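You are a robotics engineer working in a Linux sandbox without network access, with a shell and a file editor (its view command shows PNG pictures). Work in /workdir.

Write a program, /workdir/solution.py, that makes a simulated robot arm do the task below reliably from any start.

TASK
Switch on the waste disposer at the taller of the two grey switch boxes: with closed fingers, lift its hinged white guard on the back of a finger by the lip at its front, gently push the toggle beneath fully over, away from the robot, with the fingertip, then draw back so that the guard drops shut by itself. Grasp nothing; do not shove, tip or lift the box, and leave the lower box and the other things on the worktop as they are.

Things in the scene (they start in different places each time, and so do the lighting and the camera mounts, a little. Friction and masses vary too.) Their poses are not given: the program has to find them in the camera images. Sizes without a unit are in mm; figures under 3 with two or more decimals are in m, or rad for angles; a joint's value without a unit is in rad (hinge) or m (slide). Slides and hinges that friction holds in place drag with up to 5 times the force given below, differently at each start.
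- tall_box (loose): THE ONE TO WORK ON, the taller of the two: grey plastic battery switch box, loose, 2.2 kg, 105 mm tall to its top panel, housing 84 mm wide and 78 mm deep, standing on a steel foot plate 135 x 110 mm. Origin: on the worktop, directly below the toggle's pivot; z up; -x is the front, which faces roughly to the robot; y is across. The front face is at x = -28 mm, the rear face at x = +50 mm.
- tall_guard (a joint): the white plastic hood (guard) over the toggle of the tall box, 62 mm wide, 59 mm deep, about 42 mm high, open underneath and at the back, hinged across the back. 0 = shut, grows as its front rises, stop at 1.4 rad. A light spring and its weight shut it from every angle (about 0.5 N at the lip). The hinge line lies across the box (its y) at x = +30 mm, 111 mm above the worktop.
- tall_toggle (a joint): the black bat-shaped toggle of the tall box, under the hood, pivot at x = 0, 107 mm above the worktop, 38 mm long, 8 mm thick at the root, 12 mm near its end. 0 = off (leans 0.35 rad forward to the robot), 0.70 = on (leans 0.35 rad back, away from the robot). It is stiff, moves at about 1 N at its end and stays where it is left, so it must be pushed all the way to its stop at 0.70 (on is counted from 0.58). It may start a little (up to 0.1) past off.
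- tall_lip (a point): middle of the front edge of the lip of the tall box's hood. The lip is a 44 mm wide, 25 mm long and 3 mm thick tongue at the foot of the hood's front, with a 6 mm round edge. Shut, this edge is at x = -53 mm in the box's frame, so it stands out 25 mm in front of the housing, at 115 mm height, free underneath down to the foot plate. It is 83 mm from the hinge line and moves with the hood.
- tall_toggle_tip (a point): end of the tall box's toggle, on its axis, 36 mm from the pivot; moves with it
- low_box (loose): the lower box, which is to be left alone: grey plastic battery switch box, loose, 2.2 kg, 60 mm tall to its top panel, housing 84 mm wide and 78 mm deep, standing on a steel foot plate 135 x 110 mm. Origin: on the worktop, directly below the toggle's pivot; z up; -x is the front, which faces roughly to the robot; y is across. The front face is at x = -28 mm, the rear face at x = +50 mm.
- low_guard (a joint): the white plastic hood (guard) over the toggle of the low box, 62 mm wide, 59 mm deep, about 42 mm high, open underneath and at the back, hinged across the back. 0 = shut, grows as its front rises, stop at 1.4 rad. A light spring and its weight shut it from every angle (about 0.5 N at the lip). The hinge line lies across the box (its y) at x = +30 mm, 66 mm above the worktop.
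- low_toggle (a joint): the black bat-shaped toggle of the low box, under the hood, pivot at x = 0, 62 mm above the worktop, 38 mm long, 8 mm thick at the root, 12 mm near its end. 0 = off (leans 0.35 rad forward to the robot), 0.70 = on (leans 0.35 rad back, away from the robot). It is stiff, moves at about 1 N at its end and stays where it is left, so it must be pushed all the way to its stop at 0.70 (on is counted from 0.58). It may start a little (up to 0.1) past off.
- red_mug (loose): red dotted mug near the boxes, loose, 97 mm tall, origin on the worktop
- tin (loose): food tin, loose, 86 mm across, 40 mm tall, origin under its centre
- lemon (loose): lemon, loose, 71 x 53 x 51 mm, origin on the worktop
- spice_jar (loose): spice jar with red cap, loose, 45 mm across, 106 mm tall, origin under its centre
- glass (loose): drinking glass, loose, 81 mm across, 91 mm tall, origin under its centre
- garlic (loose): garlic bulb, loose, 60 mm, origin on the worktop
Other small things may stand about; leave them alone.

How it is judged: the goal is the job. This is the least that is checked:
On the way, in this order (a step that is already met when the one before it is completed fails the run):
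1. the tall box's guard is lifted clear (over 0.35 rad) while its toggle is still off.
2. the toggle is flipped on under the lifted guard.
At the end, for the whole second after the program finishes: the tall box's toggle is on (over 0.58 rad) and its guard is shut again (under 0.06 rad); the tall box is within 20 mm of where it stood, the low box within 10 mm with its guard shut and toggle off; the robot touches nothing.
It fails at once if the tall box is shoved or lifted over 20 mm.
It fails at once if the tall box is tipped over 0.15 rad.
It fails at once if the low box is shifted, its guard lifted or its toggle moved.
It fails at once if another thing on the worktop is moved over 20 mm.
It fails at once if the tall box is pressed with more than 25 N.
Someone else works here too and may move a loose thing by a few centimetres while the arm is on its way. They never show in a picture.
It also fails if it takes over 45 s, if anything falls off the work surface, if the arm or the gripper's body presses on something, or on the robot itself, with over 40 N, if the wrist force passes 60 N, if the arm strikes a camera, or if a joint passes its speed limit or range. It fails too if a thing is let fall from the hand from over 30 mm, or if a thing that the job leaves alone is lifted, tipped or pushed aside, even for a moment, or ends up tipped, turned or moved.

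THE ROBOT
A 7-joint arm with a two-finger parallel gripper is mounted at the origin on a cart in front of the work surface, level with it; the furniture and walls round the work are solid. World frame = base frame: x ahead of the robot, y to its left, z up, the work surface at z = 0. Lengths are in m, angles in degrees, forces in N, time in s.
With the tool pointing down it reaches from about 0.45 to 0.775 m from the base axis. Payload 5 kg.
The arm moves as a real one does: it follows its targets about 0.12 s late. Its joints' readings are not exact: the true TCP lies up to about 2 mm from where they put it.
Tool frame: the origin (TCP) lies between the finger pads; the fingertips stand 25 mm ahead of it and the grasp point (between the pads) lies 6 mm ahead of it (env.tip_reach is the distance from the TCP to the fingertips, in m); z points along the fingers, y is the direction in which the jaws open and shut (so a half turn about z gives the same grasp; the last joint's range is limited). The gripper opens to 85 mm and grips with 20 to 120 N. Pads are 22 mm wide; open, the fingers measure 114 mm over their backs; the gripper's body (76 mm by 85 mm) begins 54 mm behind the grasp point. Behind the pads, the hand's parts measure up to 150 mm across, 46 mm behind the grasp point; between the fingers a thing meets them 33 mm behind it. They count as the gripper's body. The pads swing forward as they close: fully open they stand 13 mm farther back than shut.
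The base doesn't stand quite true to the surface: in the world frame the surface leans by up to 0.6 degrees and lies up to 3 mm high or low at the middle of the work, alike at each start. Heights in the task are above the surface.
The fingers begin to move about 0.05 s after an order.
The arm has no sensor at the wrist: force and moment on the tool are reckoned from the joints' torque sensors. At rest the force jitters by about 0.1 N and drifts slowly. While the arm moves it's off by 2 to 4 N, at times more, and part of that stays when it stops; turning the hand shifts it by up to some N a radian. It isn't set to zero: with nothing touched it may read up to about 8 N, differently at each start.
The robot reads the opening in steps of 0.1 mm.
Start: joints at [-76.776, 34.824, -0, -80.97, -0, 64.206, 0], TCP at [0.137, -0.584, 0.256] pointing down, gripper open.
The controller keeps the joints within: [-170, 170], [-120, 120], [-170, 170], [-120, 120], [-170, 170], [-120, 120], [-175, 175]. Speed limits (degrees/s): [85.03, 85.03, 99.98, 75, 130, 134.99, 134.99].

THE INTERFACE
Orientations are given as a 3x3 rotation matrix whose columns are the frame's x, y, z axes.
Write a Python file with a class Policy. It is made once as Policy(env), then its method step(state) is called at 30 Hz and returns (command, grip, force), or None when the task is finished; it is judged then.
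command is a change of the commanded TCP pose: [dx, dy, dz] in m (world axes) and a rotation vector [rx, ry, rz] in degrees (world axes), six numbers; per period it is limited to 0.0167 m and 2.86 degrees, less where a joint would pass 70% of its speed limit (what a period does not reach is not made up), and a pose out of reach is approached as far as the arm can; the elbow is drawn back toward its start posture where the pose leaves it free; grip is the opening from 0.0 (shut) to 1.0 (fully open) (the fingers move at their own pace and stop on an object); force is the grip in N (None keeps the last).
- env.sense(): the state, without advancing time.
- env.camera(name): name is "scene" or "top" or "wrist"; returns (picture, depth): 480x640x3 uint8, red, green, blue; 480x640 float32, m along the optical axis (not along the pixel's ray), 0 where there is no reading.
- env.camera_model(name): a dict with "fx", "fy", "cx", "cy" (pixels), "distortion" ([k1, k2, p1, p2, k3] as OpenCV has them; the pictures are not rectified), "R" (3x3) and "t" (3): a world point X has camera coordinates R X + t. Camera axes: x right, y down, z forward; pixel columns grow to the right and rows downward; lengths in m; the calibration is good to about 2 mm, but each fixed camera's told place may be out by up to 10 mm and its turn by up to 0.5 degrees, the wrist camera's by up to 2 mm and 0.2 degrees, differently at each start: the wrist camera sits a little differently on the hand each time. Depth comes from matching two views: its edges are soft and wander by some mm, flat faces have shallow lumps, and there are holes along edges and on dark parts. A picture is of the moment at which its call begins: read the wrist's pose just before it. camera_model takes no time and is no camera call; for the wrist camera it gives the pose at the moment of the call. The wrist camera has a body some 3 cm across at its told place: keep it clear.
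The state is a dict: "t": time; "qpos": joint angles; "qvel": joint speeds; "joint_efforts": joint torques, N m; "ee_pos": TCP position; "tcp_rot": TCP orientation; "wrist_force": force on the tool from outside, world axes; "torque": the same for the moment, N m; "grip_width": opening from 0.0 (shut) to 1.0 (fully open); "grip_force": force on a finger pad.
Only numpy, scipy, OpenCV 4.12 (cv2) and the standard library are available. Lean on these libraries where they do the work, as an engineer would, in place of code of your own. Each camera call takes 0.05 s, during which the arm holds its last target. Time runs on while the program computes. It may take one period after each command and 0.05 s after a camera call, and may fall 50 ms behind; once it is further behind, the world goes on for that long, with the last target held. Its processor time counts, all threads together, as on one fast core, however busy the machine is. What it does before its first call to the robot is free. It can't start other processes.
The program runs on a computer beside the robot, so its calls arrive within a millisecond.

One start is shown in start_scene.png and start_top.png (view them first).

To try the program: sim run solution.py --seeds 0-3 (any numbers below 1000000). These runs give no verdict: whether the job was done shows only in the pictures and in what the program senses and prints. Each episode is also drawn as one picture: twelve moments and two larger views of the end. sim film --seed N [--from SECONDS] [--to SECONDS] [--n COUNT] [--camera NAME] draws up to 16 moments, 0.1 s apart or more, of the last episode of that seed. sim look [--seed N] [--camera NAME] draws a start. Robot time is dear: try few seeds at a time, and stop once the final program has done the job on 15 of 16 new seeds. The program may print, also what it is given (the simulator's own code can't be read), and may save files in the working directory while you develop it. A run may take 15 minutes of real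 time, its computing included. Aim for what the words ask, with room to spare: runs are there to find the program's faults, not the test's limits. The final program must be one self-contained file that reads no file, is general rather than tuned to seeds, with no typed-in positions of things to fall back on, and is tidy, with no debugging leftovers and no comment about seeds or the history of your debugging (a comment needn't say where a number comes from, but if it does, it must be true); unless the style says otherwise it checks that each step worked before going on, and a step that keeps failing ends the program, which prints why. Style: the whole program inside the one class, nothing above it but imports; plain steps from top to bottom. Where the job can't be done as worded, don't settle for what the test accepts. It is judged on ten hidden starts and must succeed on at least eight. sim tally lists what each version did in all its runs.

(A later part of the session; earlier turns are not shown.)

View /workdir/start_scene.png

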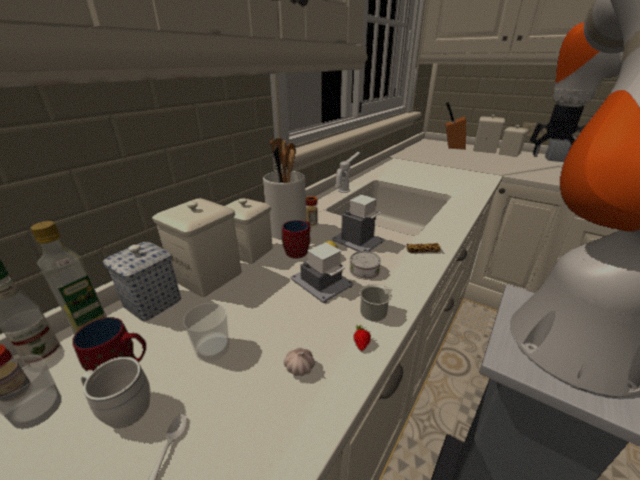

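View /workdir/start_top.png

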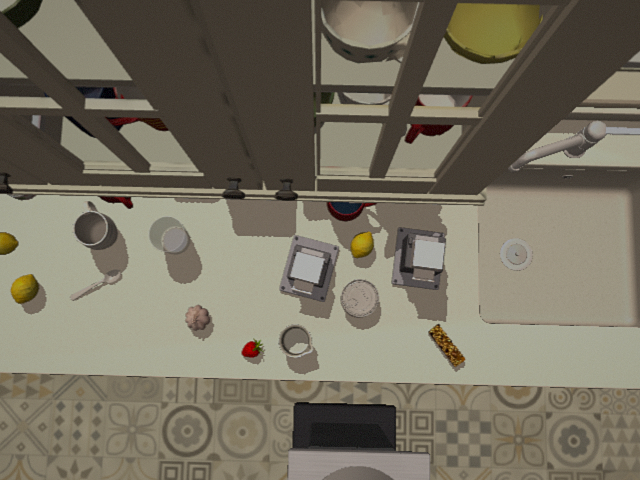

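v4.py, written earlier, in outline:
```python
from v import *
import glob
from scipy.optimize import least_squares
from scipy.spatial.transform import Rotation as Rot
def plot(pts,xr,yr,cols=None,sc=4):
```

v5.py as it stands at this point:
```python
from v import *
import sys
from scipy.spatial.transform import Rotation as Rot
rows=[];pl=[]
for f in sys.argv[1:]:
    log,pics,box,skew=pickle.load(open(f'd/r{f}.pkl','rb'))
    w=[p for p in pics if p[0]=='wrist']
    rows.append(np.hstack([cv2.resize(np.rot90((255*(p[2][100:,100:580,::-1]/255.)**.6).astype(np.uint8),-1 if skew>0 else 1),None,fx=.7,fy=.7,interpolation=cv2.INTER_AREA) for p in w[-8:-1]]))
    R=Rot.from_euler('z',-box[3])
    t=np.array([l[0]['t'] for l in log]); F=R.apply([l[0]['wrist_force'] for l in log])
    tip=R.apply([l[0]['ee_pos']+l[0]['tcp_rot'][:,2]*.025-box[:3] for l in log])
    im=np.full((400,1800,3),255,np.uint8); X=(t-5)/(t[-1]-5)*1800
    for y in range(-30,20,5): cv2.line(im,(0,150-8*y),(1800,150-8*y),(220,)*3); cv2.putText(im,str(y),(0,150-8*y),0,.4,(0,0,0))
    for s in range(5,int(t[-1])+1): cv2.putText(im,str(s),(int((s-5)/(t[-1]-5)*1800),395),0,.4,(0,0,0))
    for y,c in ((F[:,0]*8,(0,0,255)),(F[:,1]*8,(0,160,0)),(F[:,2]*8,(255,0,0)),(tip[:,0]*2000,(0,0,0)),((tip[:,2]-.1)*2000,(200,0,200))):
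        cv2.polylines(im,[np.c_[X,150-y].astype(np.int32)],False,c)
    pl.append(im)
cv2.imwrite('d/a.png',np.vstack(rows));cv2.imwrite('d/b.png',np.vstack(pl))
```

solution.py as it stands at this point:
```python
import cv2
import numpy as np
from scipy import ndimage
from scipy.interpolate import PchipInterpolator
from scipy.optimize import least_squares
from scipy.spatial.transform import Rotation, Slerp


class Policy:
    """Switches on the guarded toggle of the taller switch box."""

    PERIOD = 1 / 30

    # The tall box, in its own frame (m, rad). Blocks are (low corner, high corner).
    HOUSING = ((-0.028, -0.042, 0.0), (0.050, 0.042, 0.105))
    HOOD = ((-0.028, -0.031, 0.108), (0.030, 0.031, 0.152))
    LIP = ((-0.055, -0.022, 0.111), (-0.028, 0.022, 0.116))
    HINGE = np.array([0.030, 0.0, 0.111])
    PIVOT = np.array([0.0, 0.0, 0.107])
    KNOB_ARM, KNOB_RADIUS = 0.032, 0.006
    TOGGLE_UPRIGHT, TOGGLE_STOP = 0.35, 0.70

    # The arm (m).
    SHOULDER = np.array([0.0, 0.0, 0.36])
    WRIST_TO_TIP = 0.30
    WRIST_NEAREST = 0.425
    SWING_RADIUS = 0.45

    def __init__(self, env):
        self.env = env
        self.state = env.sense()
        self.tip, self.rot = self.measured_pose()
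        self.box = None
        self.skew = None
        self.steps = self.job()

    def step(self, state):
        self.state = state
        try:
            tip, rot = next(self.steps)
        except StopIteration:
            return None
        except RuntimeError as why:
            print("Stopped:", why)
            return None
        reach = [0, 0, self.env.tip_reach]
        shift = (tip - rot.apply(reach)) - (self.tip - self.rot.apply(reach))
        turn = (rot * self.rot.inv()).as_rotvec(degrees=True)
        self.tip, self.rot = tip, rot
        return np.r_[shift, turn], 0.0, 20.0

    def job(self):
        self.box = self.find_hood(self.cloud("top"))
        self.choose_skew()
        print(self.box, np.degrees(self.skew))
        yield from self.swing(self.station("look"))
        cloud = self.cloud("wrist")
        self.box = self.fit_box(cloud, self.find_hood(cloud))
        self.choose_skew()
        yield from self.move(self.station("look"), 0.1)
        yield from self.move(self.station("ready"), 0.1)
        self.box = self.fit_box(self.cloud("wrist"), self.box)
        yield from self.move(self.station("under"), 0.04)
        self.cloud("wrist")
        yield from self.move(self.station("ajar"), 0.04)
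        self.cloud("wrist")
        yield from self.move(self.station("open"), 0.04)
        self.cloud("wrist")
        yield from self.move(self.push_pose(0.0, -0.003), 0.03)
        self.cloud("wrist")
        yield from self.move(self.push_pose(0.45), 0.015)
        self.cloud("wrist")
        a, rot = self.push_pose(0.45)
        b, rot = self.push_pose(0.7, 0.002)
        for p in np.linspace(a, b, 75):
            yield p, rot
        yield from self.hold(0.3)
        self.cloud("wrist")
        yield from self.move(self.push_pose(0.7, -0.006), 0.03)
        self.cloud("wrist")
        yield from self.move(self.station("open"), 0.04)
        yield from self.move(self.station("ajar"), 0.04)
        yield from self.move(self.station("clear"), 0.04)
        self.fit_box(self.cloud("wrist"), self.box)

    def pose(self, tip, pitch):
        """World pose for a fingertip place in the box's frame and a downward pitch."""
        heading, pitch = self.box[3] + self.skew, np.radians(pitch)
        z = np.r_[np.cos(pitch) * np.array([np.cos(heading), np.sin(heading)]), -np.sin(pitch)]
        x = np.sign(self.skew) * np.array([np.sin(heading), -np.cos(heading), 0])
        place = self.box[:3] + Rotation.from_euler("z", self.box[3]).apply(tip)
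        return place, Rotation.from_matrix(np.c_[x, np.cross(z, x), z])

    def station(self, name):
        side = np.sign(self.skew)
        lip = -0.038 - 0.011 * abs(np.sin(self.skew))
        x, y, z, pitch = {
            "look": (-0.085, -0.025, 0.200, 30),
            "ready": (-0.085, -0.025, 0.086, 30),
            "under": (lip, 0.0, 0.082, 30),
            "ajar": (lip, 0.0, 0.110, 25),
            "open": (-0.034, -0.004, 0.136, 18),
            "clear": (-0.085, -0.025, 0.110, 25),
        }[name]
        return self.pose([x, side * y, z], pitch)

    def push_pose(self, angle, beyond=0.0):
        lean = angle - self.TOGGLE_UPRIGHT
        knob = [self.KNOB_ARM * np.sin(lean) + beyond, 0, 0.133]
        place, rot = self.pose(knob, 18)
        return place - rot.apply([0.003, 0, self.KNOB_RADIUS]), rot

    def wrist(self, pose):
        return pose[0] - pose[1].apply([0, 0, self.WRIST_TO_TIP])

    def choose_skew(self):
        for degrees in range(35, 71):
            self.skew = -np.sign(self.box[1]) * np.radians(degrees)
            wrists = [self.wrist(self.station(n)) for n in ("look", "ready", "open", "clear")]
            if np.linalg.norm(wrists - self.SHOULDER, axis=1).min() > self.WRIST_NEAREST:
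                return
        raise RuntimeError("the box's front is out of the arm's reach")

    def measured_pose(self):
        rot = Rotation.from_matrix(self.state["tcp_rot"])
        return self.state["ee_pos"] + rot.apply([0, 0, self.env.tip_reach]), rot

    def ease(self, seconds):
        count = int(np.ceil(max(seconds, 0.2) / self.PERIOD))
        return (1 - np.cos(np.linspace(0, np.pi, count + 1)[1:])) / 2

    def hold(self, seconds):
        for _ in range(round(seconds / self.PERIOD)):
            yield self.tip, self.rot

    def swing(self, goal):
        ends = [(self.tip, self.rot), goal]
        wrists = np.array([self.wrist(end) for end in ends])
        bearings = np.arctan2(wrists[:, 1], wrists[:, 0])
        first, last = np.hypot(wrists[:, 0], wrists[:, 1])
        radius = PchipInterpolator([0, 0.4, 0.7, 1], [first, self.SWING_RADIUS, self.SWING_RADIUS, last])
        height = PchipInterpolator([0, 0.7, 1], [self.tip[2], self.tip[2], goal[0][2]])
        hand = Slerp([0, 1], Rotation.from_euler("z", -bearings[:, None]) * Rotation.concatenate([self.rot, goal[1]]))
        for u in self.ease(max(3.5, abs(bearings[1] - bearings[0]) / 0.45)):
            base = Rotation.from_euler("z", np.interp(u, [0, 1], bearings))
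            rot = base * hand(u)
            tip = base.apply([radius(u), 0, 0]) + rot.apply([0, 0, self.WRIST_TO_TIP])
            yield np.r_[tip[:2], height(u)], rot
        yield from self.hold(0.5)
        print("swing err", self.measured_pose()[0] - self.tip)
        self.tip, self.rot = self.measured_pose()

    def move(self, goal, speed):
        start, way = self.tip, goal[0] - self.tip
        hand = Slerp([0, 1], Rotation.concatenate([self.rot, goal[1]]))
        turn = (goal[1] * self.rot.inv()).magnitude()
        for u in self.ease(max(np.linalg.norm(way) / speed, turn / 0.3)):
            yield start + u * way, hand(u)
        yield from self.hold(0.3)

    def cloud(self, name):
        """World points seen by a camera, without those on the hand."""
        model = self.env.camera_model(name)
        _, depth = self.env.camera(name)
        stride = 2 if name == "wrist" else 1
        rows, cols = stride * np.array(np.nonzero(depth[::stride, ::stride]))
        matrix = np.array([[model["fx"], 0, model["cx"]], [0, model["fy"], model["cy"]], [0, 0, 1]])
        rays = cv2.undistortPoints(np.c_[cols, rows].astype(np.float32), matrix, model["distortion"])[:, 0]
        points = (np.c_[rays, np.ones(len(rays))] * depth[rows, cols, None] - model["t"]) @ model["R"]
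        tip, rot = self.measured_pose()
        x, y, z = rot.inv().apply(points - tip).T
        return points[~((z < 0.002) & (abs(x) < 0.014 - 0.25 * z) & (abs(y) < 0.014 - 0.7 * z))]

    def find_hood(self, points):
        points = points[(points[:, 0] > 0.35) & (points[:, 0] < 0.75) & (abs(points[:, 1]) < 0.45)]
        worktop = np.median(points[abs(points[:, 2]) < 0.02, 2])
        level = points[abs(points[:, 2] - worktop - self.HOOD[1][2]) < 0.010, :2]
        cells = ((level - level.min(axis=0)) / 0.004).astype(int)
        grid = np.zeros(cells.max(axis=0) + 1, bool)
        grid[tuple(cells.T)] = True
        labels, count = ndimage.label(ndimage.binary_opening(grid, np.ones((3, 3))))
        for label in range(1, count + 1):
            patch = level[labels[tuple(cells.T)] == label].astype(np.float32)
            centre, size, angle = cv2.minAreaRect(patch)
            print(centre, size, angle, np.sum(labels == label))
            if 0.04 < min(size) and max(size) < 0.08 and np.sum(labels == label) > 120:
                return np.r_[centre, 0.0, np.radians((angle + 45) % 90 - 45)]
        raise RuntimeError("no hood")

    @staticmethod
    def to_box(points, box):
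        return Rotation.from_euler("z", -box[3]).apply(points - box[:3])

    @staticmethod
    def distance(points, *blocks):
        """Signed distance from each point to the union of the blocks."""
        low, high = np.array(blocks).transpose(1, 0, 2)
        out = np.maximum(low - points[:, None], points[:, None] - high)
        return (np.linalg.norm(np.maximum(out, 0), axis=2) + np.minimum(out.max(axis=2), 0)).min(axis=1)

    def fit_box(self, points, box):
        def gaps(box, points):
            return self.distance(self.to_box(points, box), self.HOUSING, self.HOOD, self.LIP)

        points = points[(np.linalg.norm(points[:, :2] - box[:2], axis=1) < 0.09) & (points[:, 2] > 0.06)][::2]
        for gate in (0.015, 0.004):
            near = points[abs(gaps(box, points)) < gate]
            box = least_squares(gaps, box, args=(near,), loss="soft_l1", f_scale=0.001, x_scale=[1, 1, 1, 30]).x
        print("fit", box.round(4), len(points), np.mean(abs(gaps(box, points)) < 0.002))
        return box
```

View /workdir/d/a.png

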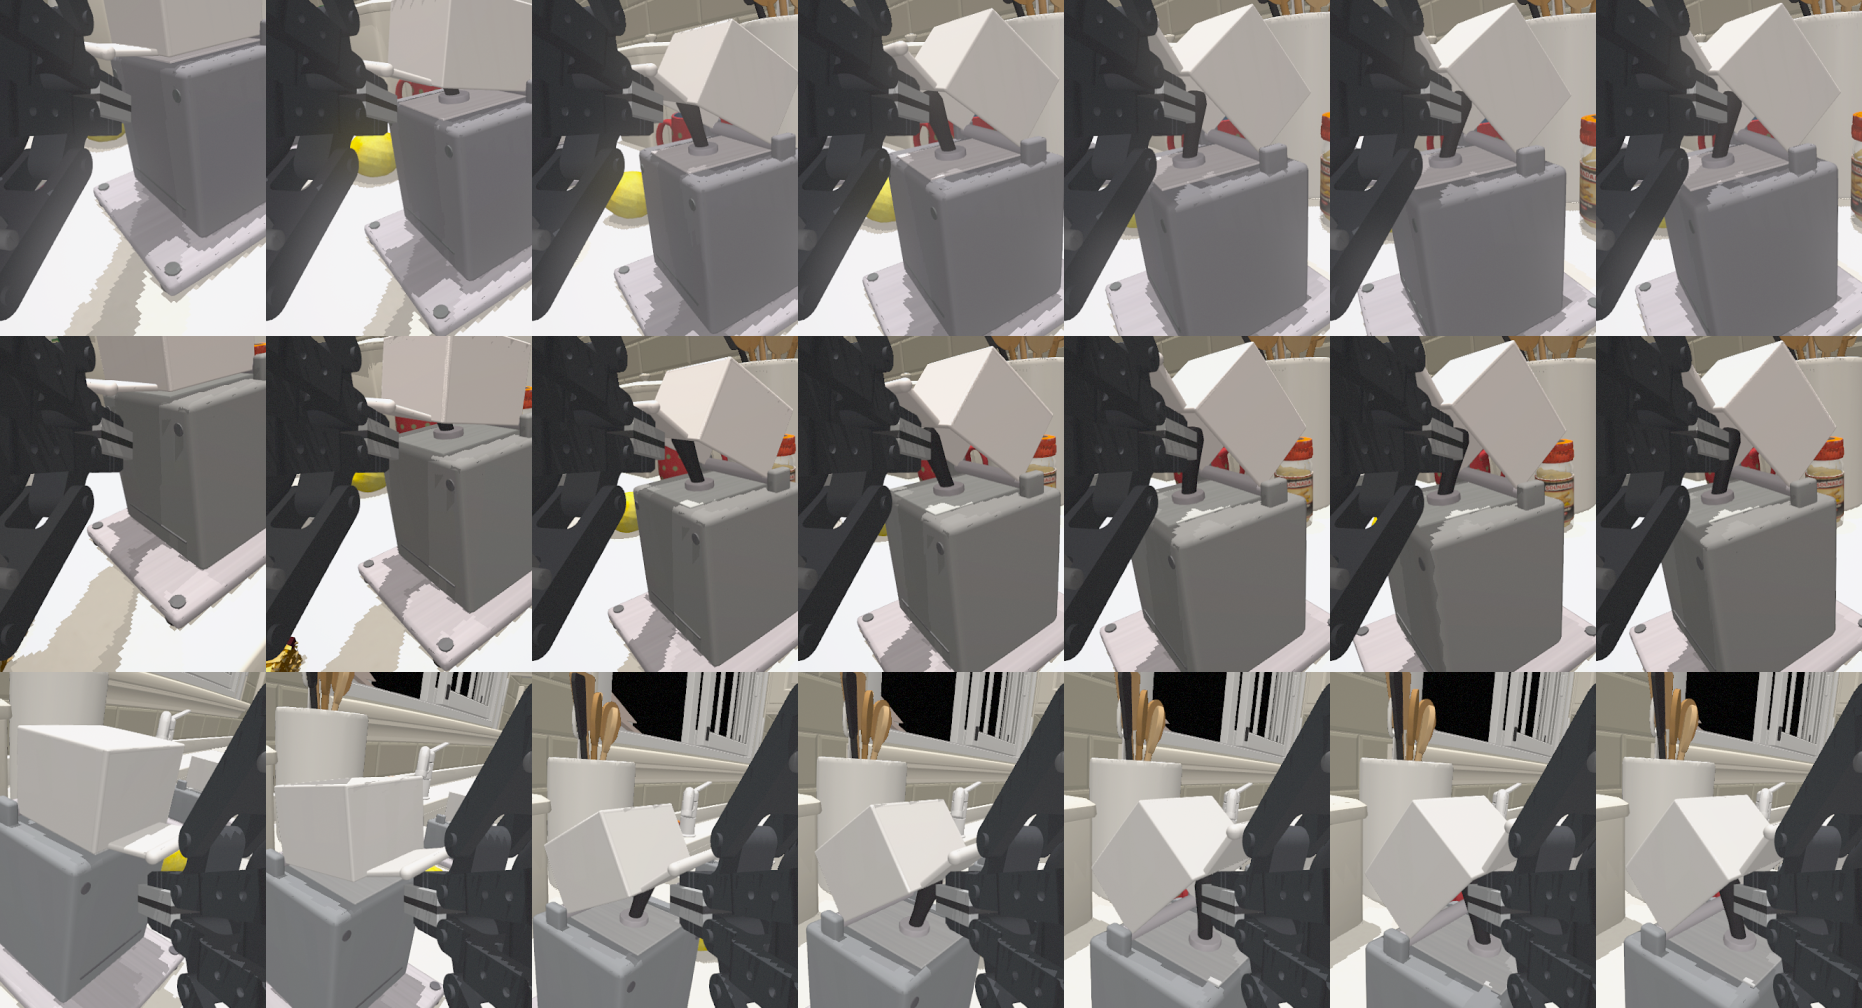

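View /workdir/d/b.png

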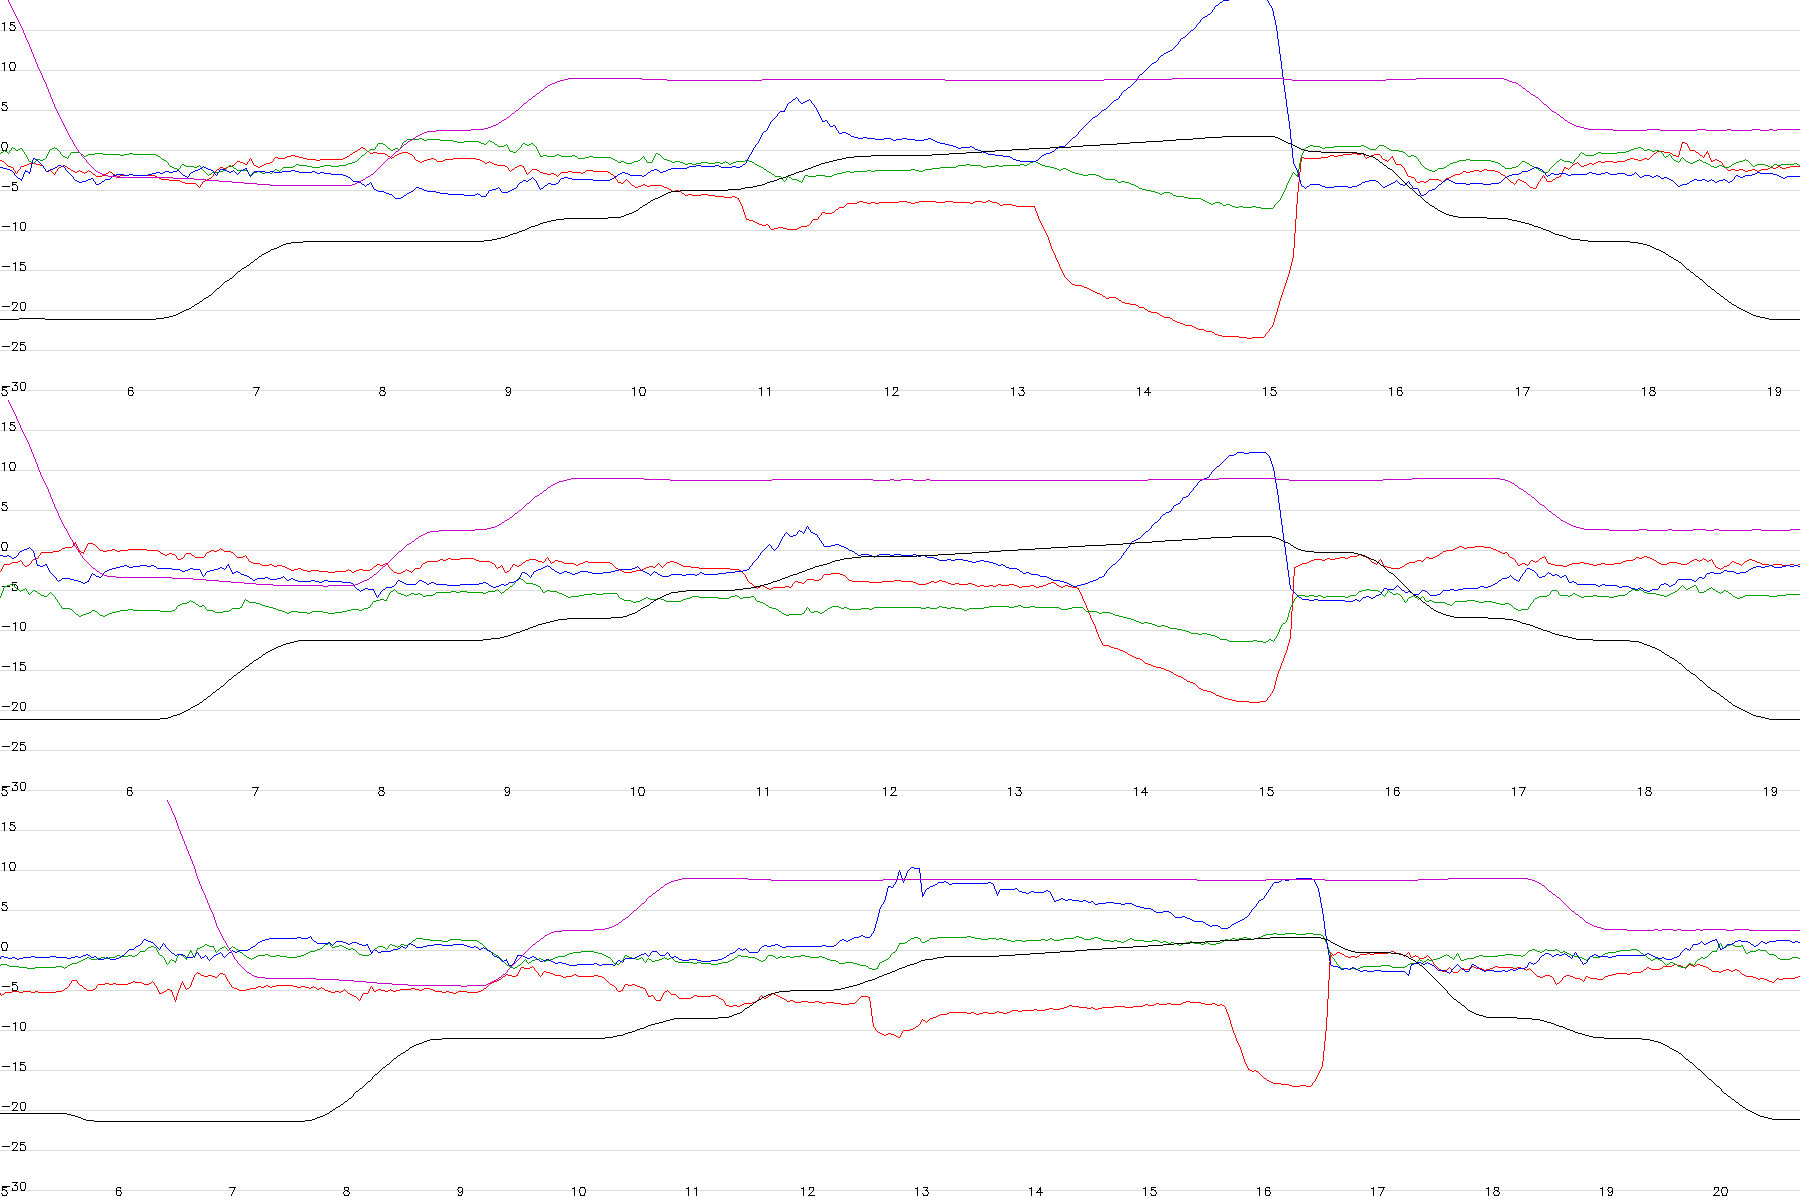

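```bash
cd /workdir; cat > solution.py <<'E'
import cv2
import numpy as np
from scipy import ndimage
from scipy.interpolate import PchipInterpolator
from scipy.optimize import least_squares
from scipy.spatial.transform import Rotation, Slerp


class Policy:
    """Switches on the guarded toggle of the taller switch box.

    The shut fingers lie one above the other and point slightly down, so that the guard
    rides on the back of the upper one. The elbow cannot fold far enough to do this
    head-on, so the hand is skewed to the box, with the wrist camera facing the box's side.

    A pose is (fingertip position, rotation), a box is (x, y, z, yaw); m, rad, N and s.
    """

    PERIOD = 1 / 30
    TRIES = 3

    # The tall box, in its own frame. A block is (low corner, high corner).
    HOUSING = ((-0.028, -0.042, 0.0), (0.050, 0.042, 0.105))
    HOOD = ((-0.028, -0.031, 0.108), (0.030, 0.031, 0.152))
    LIP = ((-0.055, -0.022, 0.111), (-0.028, 0.022, 0.116))
    HINGE = np.array([0.030, 0.0, 0.111])
    PIVOT = np.array([0.0, 0.0, 0.107])
    GUARD_SHUT, GUARD_LIFTED = 0.05, 0.42
    TOGGLE_UPRIGHT, TOGGLE_ON = 0.35, 0.62

    # The arm.
    SHOULDER = np.array([0.0, 0.0, 0.36])
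    WRIST_TO_TIP = 0.30
    WRIST_NEAREST = 0.425  # to the shoulder, with the elbow just short of its limit
    SWING_RADIUS = 0.45  # keeps the wrist away from the wall cabinets
    LAG = 0.12

    # Touch.
    CREEP_RATE = 0.07  # of the toggle, in rad/s, while feeling for its stop
    STOP_FORCE = 2.0
    BUMP_FORCE = 12.0

    def __init__(self, env):
        self.env = env
        self.state = env.sense()
        self.tip, self.rot = self.measured_pose()
        self.box = None
        self.skew = None
        self.steps = self.job()

    def step(self, state):
        self.state = state
        try:
            tip, rot = next(self.steps)
        except StopIteration:
            return None
        except RuntimeError as why:
            print("Stopped:", why)
            return None
        reach = [0, 0, self.env.tip_reach]
        shift = (tip - rot.apply(reach)) - (self.tip - self.rot.apply(reach))
        turn = (rot * self.rot.inv()).as_rotvec(degrees=True)
        self.tip, self.rot = tip, rot
        return np.r_[shift, turn], 0.0, 20.0

    # ---- The job ----

    def job(self):
        self.find_box()
        yield from self.swing(self.station("look"))
        yield from self.lift_guard()
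        try:
            toggle = yield from self.push_toggle()
        except RuntimeError:
            yield from self.draw_back()
            raise
        yield from self.draw_back()
        guard = yield from self.confirm_shut()
        yield from self.move(self.station("look"), 0.10)
        print(f"Done: toggle seen at {toggle:.2f} rad, guard at {guard:.2f} rad.")

    def find_box(self):
        """Place the tall box roughly, from the overhead camera."""
        for _ in range(self.TRIES):
            self.box = self.find_hood(self.cloud("top"))
            if self.box is not None:
                self.choose_skew()
                return
        raise RuntimeError("the overhead camera does not show the tall box")

    def line_up(self):
        """Measure the box from above, come down before it and see that it is still there."""
        for _ in range(self.TRIES):
            yield from self.move(self.station("look"), 0.10)
            points = self.cloud("wrist")
            box = self.fit_box(points, self.find_hood(points))
            if box is None:
                self.find_box()
                continue
            self.box = box
            self.choose_skew()
            yield from self.move(self.station("look"), 0.10)
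            yield from self.move(self.station("ready"), 0.10)
            box = self.fit_box(self.cloud("wrist"), self.box)
            if box is not None and np.linalg.norm(box[:3] - self.box[:3]) < 0.005:
                self.box = box
                return
        raise RuntimeError("the wrist camera gets no steady fix on the tall box")

    def lift_guard(self):
        """Slide the fingers under the lip and raise it until they face the toggle."""
        for _ in range(self.TRIES):
            yield from self.line_up()
            try:
                for name in ("under", "ajar", "open"):
                    yield from self.gently(self.move(self.station(name), 0.03))
            except RuntimeError as why:
                print("Backing off:", why)
                yield from self.move(self.station("ready"), 0.04)
                continue
            if self.guard_angle(self.cloud("wrist")) > self.GUARD_LIFTED:
                return
            yield from self.draw_back()
        raise RuntimeError("the guard does not come up")

    def push_toggle(self):
        """Carry the toggle along its arc, creep on until its stop is felt, and look at it."""
        angle = 0.42
        yield from self.gently(self.move(self.push_pose(-0.1), 0.03))
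        yield from self.gently(self.push_pose(np.interp(u, [0, 1], [-0.1, angle])) for u in self.ease(2.0))
        yield from self.hold(0.2)
        for _ in range(self.TRIES):
            drag = [self.resistance()]
            while drag[-1] - min(drag[-15:]) < self.STOP_FORCE:
                angle += self.CREEP_RATE * self.PERIOD
                if angle > 0.95:
                    raise RuntimeError("the toggle's stop was not felt")
                yield self.push_pose(angle)
                drag.append(self.resistance())
            # The target runs ahead of the arm: take that lead back so the force stops rising.
            angle -= self.CREEP_RATE * (self.LAG + self.PERIOD)
            yield self.push_pose(angle)
            yield from self.hold(0.2)
            seen = self.toggle_angle(self.cloud("wrist"))
            if seen > self.TOGGLE_ON:
                return seen
        raise RuntimeError(f"the toggle does not go fully over (seen at {seen:.2f} rad)")

    def draw_back(self):
        """Leave the way the fingers came, so the guard drops only the last stretch."""
        for name in ("open", "ajar", "clear"):
            yield from self.move(self.station(name), 0.035)

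    def confirm_shut(self):
        for _ in range(self.TRIES):
            seen = self.guard_angle(self.cloud("wrist"))
            if seen < self.GUARD_SHUT:
                return seen
            yield from self.hold(0.5)
        raise RuntimeError(f"the guard has not dropped shut (seen at {seen:.2f} rad)")

    # ---- Hand poses ----

    def choose_skew(self):
        """Take the smallest skew that shows the toggle's lean and that the elbow allows."""
        for degrees in range(35, 71):
            self.skew = np.copysign(np.radians(degrees), -self.box[1])
            wrists = [self.wrist(self.station(name)) for name in ("look", "ready", "open", "clear")]
            if np.linalg.norm(wrists - self.SHOULDER, axis=1).min() > self.WRIST_NEAREST:
                return
        raise RuntimeError("the front of the tall box is out of the arm's reach")

    def station(self, name):
        lip = -0.038 - 0.011 * abs(np.sin(self.skew))  # the pad's corner just clears the housing
        x, y, z, pitch = {
            "look": (-0.085, -0.025, 0.200, 0.52),
            "ready": (-0.085, -0.025, 0.086, 0.52),
            "under": (lip, 0.0, 0.084, 0.52),
            "ajar": (lip, 0.0, 0.110, 0.44),
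            "open": (-0.034, -0.004, 0.136, 0.31),
            "clear": (-0.085, -0.025, 0.110, 0.44),
        }[name]
        return self.pose([x, np.sign(self.skew) * y, z], pitch)

    def push_pose(self, angle):
        """Pose in which the fingertip touches the toggle's knob at this toggle angle."""
        lean = Rotation.from_euler("y", angle - self.TOGGLE_UPRIGHT)
        return self.pose(self.PIVOT + lean.apply([-0.008, -0.002 * np.sin(self.skew), 0.029]), 0.31)

    def pose(self, tip, pitch):
        """World pose for a fingertip place in the box's frame and a downward pitch."""
        heading = self.box[3] + self.skew
        z = np.r_[np.cos(pitch) * np.array([np.cos(heading), np.sin(heading)]), -np.sin(pitch)]
        x = np.sign(self.skew) * np.array([np.sin(heading), -np.cos(heading), 0])
        place = self.box[:3] + Rotation.from_euler("z", self.box[3]).apply(tip)
        return place, Rotation.from_matrix(np.c_[x, np.cross(z, x), z])

    def wrist(self, pose):
        return pose[0] - pose[1].apply([0, 0, self.WRIST_TO_TIP])

    def measured_pose(self):
        rot = Rotation.from_matrix(self.state["tcp_rot"])
        return self.state["ee_pos"] + rot.apply([0, 0, self.env.tip_reach]), rot

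    # ---- Motion and touch ----

    def swing(self, goal):
        """Carry the wrist round the base with the fingers high, turning the hand on the way."""
        wrists = np.array([self.wrist((self.tip, self.rot)), self.wrist(goal)])
        bearings = np.arctan2(wrists[:, 1], wrists[:, 0])
        first, last = np.hypot(wrists[:, 0], wrists[:, 1])
        radius = PchipInterpolator([0, 0.4, 0.7, 1], [first, self.SWING_RADIUS, self.SWING_RADIUS, last])
        height = PchipInterpolator([0, 0.7, 1], [self.tip[2], self.tip[2], goal[0][2]])
        ends = Rotation.concatenate([self.rot, goal[1]])
        hand = Slerp([0, 1], Rotation.from_euler("z", -bearings[:, None]) * ends)
        for u in self.ease(max(3.5, np.ptp(bearings) / 0.45)):
            base = Rotation.from_euler("z", np.interp(u, [0, 1], bearings))
            rot = base * hand(u)
            tip = base.apply([radius(u), 0, 0]) + rot.apply([0, 0, self.WRIST_TO_TIP])
            yield np.r_[tip[:2], height(u)], rot
        yield from self.settle()

    def move(self, goal, speed):
        start, way = self.tip, goal[0] - self.tip
        hand = Slerp([0, 1], Rotation.concatenate([self.rot, goal[1]]))
        turn = (goal[1] * self.rot.inv()).magnitude()
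        for u in self.ease(max(np.linalg.norm(way) / speed, turn / 0.3, 0.1)):
            yield start + u * way, hand(u)
        yield from self.settle()

    def settle(self):
        for _ in range(self.TRIES):
            yield from self.hold(0.3)
            if np.linalg.norm(self.measured_pose()[0] - self.tip) < 0.0015:
                return
        raise RuntimeError("the arm does not reach its target")

    def hold(self, seconds):
        for _ in range(round(seconds / self.PERIOD)):
            yield self.tip, self.rot

    def ease(self, seconds):
        """Progress up to 1, one value a period, with a soft start and end."""
        count = int(np.ceil(seconds / self.PERIOD))
        return (1 - np.cos(np.linspace(0, np.pi, count + 1)[1:])) / 2

    def gently(self, poses):
        """Follow the poses, but break off if the hand meets something firm."""
        before = self.state["wrist_force"]
        for pose in poses:
            if np.linalg.norm(self.state["wrist_force"] - before) > self.BUMP_FORCE:
                raise RuntimeError("the hand met unexpected resistance")
            yield pose

    def resistance(self):
        """Force reading against a push toward the back of the box."""
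        return -self.state["wrist_force"][:2] @ [np.cos(self.box[3]), np.sin(self.box[3])]

    # ---- Seeing ----

    def cloud(self, name):
        """World points that a camera sees over the work area, without those on the hand."""
        model = self.env.camera_model(name)
        _, depth = self.env.camera(name)
        stride = 2 if name == "wrist" else 1
        rows, cols = stride * np.array(np.nonzero(depth[::stride, ::stride]))
        matrix = np.array([[model["fx"], 0, model["cx"]], [0, model["fy"], model["cy"]], [0, 0, 1]])
        rays = cv2.undistortPoints(np.c_[cols, rows].astype(np.float32), matrix, model["distortion"])[:, 0]
        points = (np.c_[rays, np.ones(len(rays))] * depth[rows, cols, None] - model["t"]) @ model["R"]
        points = points[(points[:, 0] > 0.35) & (points[:, 0] < 0.75) & (abs(points[:, 1]) < 0.45)]
        tip, rot = self.measured_pose()
        x, y, z = rot.inv().apply(points - tip).T
        return points[~((z < 0.002) & (abs(x) < 0.014 - 0.25 * z) & (abs(y) < 0.014 - 0.7 * z))]

    def find_hood(self, points):
        """Rough box from the level square at the height of the tall hood, or None."""
        worktop = np.median(points[abs(points[:, 2]) < 0.02, 2])
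        level = points[abs(points[:, 2] - worktop - self.HOOD[1][2]) < 0.010, :2]
        if len(level) == 0:
            return None
        cells = ((level - level.min(axis=0)) / 0.004).astype(int)
        grid = np.zeros(cells.max(axis=0) + 1, bool)
        grid[tuple(cells.T)] = True
        labels, count = ndimage.label(ndimage.binary_opening(grid, np.ones((3, 3))))
        for label in range(1, count + 1):
            patch = level[labels[tuple(cells.T)] == label].astype(np.float32)
            centre, size, degrees = cv2.minAreaRect(patch)
            if 0.04 < min(size) and max(size) < 0.08 and np.sum(labels == label) > 120:
                return np.r_[centre, 0.0, np.radians((degrees + 45) % 90 - 45)]
        return None

    def fit_box(self, points, box):
        """Refine a rough box by fitting its shut shape to the points; None if it fits badly."""
        def gaps(box, points):
            return self.distance(self.to_box(points, box), self.HOUSING, self.HOOD, self.LIP)

        if box is None:
            return None
        points = points[(np.linalg.norm(points[:, :2] - box[:2], axis=1) < 0.075) & (points[:, 2] > 0.06)][::2]
        for gate in (0.015, 0.004):
            near = points[abs(gaps(box, points)) < gate]
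            if len(near) < 500:
                return None
            box = least_squares(gaps, box, args=(near,), loss="soft_l1", f_scale=0.001, x_scale=[1, 1, 1, 30]).x
        return box if np.mean(abs(gaps(box, points)) < 0.002) > 0.75 else None

    def guard_angle(self, points):
        points = self.to_box(points, self.box) - self.HINGE
        x, y, z = points.T
        points = points[(abs(y) < 0.036) & (z > 0.008) & (np.hypot(x, z) < 0.09)][::4]
        return self.fit_angle(points, np.arange(-0.1, 1.4, 0.01),
                              lambda p: self.distance(p + self.HINGE, self.HOOD, self.LIP))

    def toggle_angle(self, points):
        points = self.to_box(points, self.box) - self.PIVOT
        x, y, z = points.T
        points = points[(abs(y) < 0.008) & (z > 0.008) & (np.hypot(x, z) < 0.036) & (abs(x) < 0.022)]
        return self.TOGGLE_UPRIGHT + self.fit_angle(
            points, np.arange(-0.6, 0.6, 0.01),
            lambda p: np.hypot(p[:, 0], p[:, 1]) - np.interp(p[:, 2], [0, 0.032], [0.004, 0.006]))

    @staticmethod
    def fit_angle(points, angles, gaps):
        """The turn about y at which a shape best fits the points; NaN if there are too few."""
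        if len(points) < 20:
            return np.nan
        return min(angles, key=lambda a: np.sum(
            np.minimum(gaps(Rotation.from_euler("y", -a).apply(points)) ** 2, 0.003 ** 2)))

    @staticmethod
    def to_box(points, box):
        return (points - box[:3]) @ Rotation.from_euler("z", box[3]).as_matrix()

    @staticmethod
    def distance(points, *blocks):
        """Signed distance from each point to the nearest of the blocks."""
        low, high = np.array(blocks).transpose(1, 0, 2)
        out = np.maximum(low - points[:, None], points[:, None] - high)
        return (np.linalg.norm(np.maximum(out, 0), axis=2) + np.minimum(out.max(axis=2), 0)).min(axis=1)
E
cat > off.py <<'E'
import pickle,sys,numpy as np,cv2
from solution import Policy
from v4 import plot
class E:
    tip_reach=.025
    def __init__(s,p): s.p=p
    def sense(s): return s.p[4]
    def camera_model(s,n): return s.p[1]
    def camera(s,n): return s.p[2:4]
rows=[]
for f in sys.argv[1:]:
    log,pics,box,skew=pickle.load(open(f'd/r{f}.pkl','rb'))
    o=[];ims=[]
    for p in pics[1:]:
        P=Policy(E(p)); P.box=box; c=P.cloud('wrist')
        o.append('%.2f/%.2f'%(P.guard_angle(c),P.toggle_angle(c)))
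        q=P.to_box(c,box)*1000; ims.append(cv2.erode(plot(q[abs(q[:,1])<8][:,[0,2]],(-30,30),(100,160),sc=6),np.ones((2,2))))
    print(f,*o); rows.append(np.hstack(ims[-6:-1]))
cv2.imwrite('d/a.png',np.vstack(rows))
E
python3 off.py 885 576 6982
```

View /workdir/d/a.png

```text
885 0.01/nan 0.01/nan 0.01/nan 0.24/nan 0.57/0.11 0.72/0.10 0.92/0.61 1.02/0.90 0.93/0.72 0.01/nan
576 0.01/nan 0.01/nan -0.00/nan 0.24/nan 0.57/0.06 0.71/0.06 0.91/0.54 1.00/0.94 0.92/0.72 0.01/nan
6982 -0.00/nan 0.01/nan 0.01/nan 0.22/nan 0.55/0.10 0.66/0.09 0.90/0.46 0.97/0.75 0.88/0.69 0.01/nan
```

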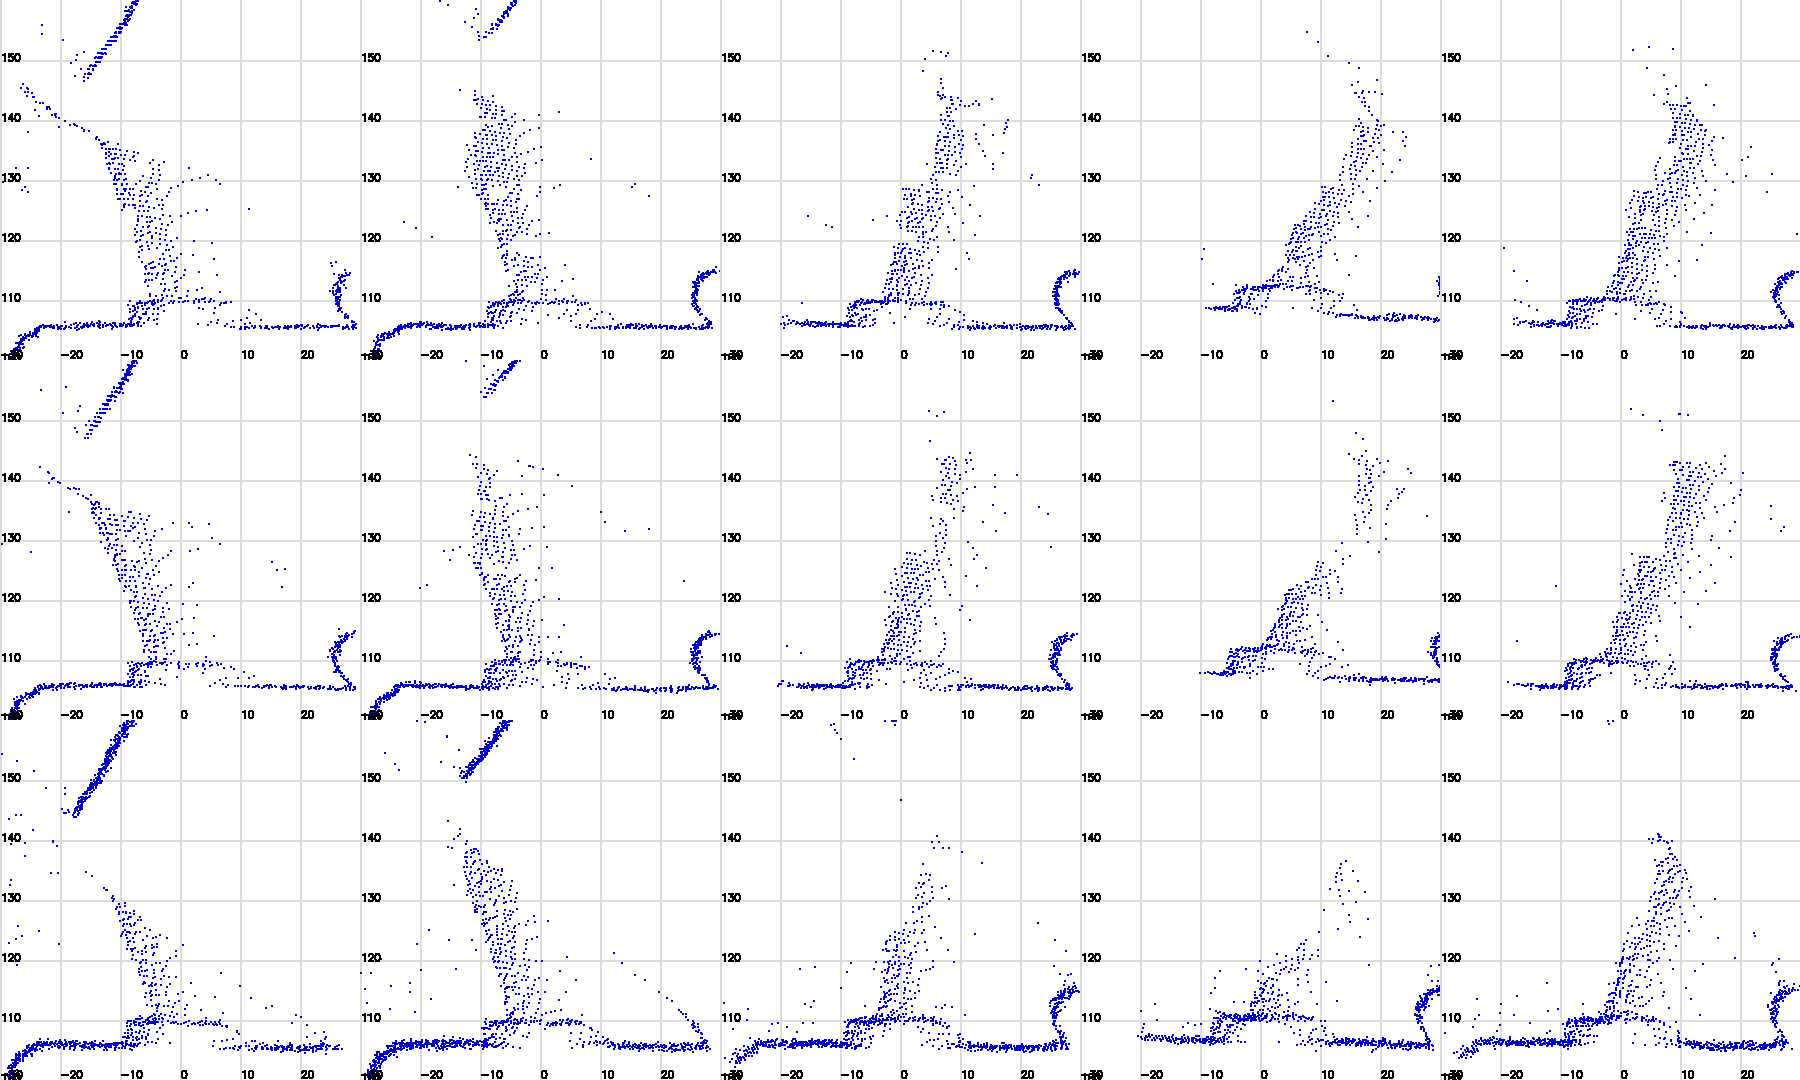

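```bash
cd /workdir; cat solution.py dbg_tail.py > dbg.py; sim run dbg.py --seeds 4-7 | tee d/out; ids=$(grep -o 'd/r[0-9]*' d/out | cut -c4-); python3 off.py $ids; python3 v5.py $ids
```

View /workdir/d/b.png

```text
seed 4: ran (24.21 s, 0.07 s of it while the program computed)
  peaks (forces smoothed over 0.04 s; joint_speed as a share of its limit): {'wrist_N': 6.09, 'joint_speed': 0.37}
  printed:
    Done: toggle seen at 0.74 rad, guard at 0.01 rad.
    d/r885.pkl box [ 0.6   -0.144  0.001 -0.168] skew 45.0 max|q| [ 78.  64.  39. 118.  80.  64.  71.]
seed 5: ran (24.97 s, 0.07 s of it while the program computed)
  peaks (forces smoothed over 0.04 s; joint_speed as a share of its limit): {'wrist_N': 4.8, 'joint_speed': 0.37}
  printed:
    Done: toggle seen at 0.76 rad, guard at 0.01 rad.
    d/r576.pkl box [ 0.555 -0.192  0.002 -0.128] skew 40.0 max|q| [ 82.  63.  37. 117.  73.  64.  69.]
seed 6: ran (27.97 s, 0.07 s of it while the program computed)
  peaks (forces smoothed over 0.04 s; joint_speed as a share of its limit): {'wrist_N': 7.11, 'joint_speed': 0.44}
  printed:
    Done: toggle seen at 0.73 rad, guard at 0.01 rad.
    d/r6982.pkl box [ 0.586  0.159  0.001 -0.082] skew -35.0 max|q| [ 77.  63.  35. 112.  76.  68.  66.]
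seed 7: ran (25.54 s, 0.11 s of it while the program computed)
  peaks (forces smoothed over 0.04 s; joint_speed as a share of its limit): {'wrist_N': 8.46, 'joint_speed': 0.38}
  printed:
    Done: toggle seen at 0.73 rad, guard at -0.00 rad.
    d/r7857.pkl box [ 0.571 -0.132  0.003 -0.162] skew 51.0 max|q| [ 77.  63.  38. 117.  67.  64.  65.]
seed 4 drawn, picture: /workdir/pics/film_18_4.png
seed 5 drawn, picture: /workdir/pics/film_18_5.png
seed 6 drawn, picture: /workdir/pics/film_18_6.png
seed 7 drawn, picture: /workdir/pics/film_18_7.png
4 run
885 0.01/nan -0.00/nan 0.57/0.11 0.98/0.74 0.01/nan
576 0.01/nan 0.01/nan 0.56/0.06 0.99/0.76 0.01/nan
6982 -0.01/nan 0.01/nan 0.55/0.10 0.98/0.73 0.01/nan
7857 0.01/nan -0.00/nan 0.58/0.02 1.03/0.73 -0.00/nan
```

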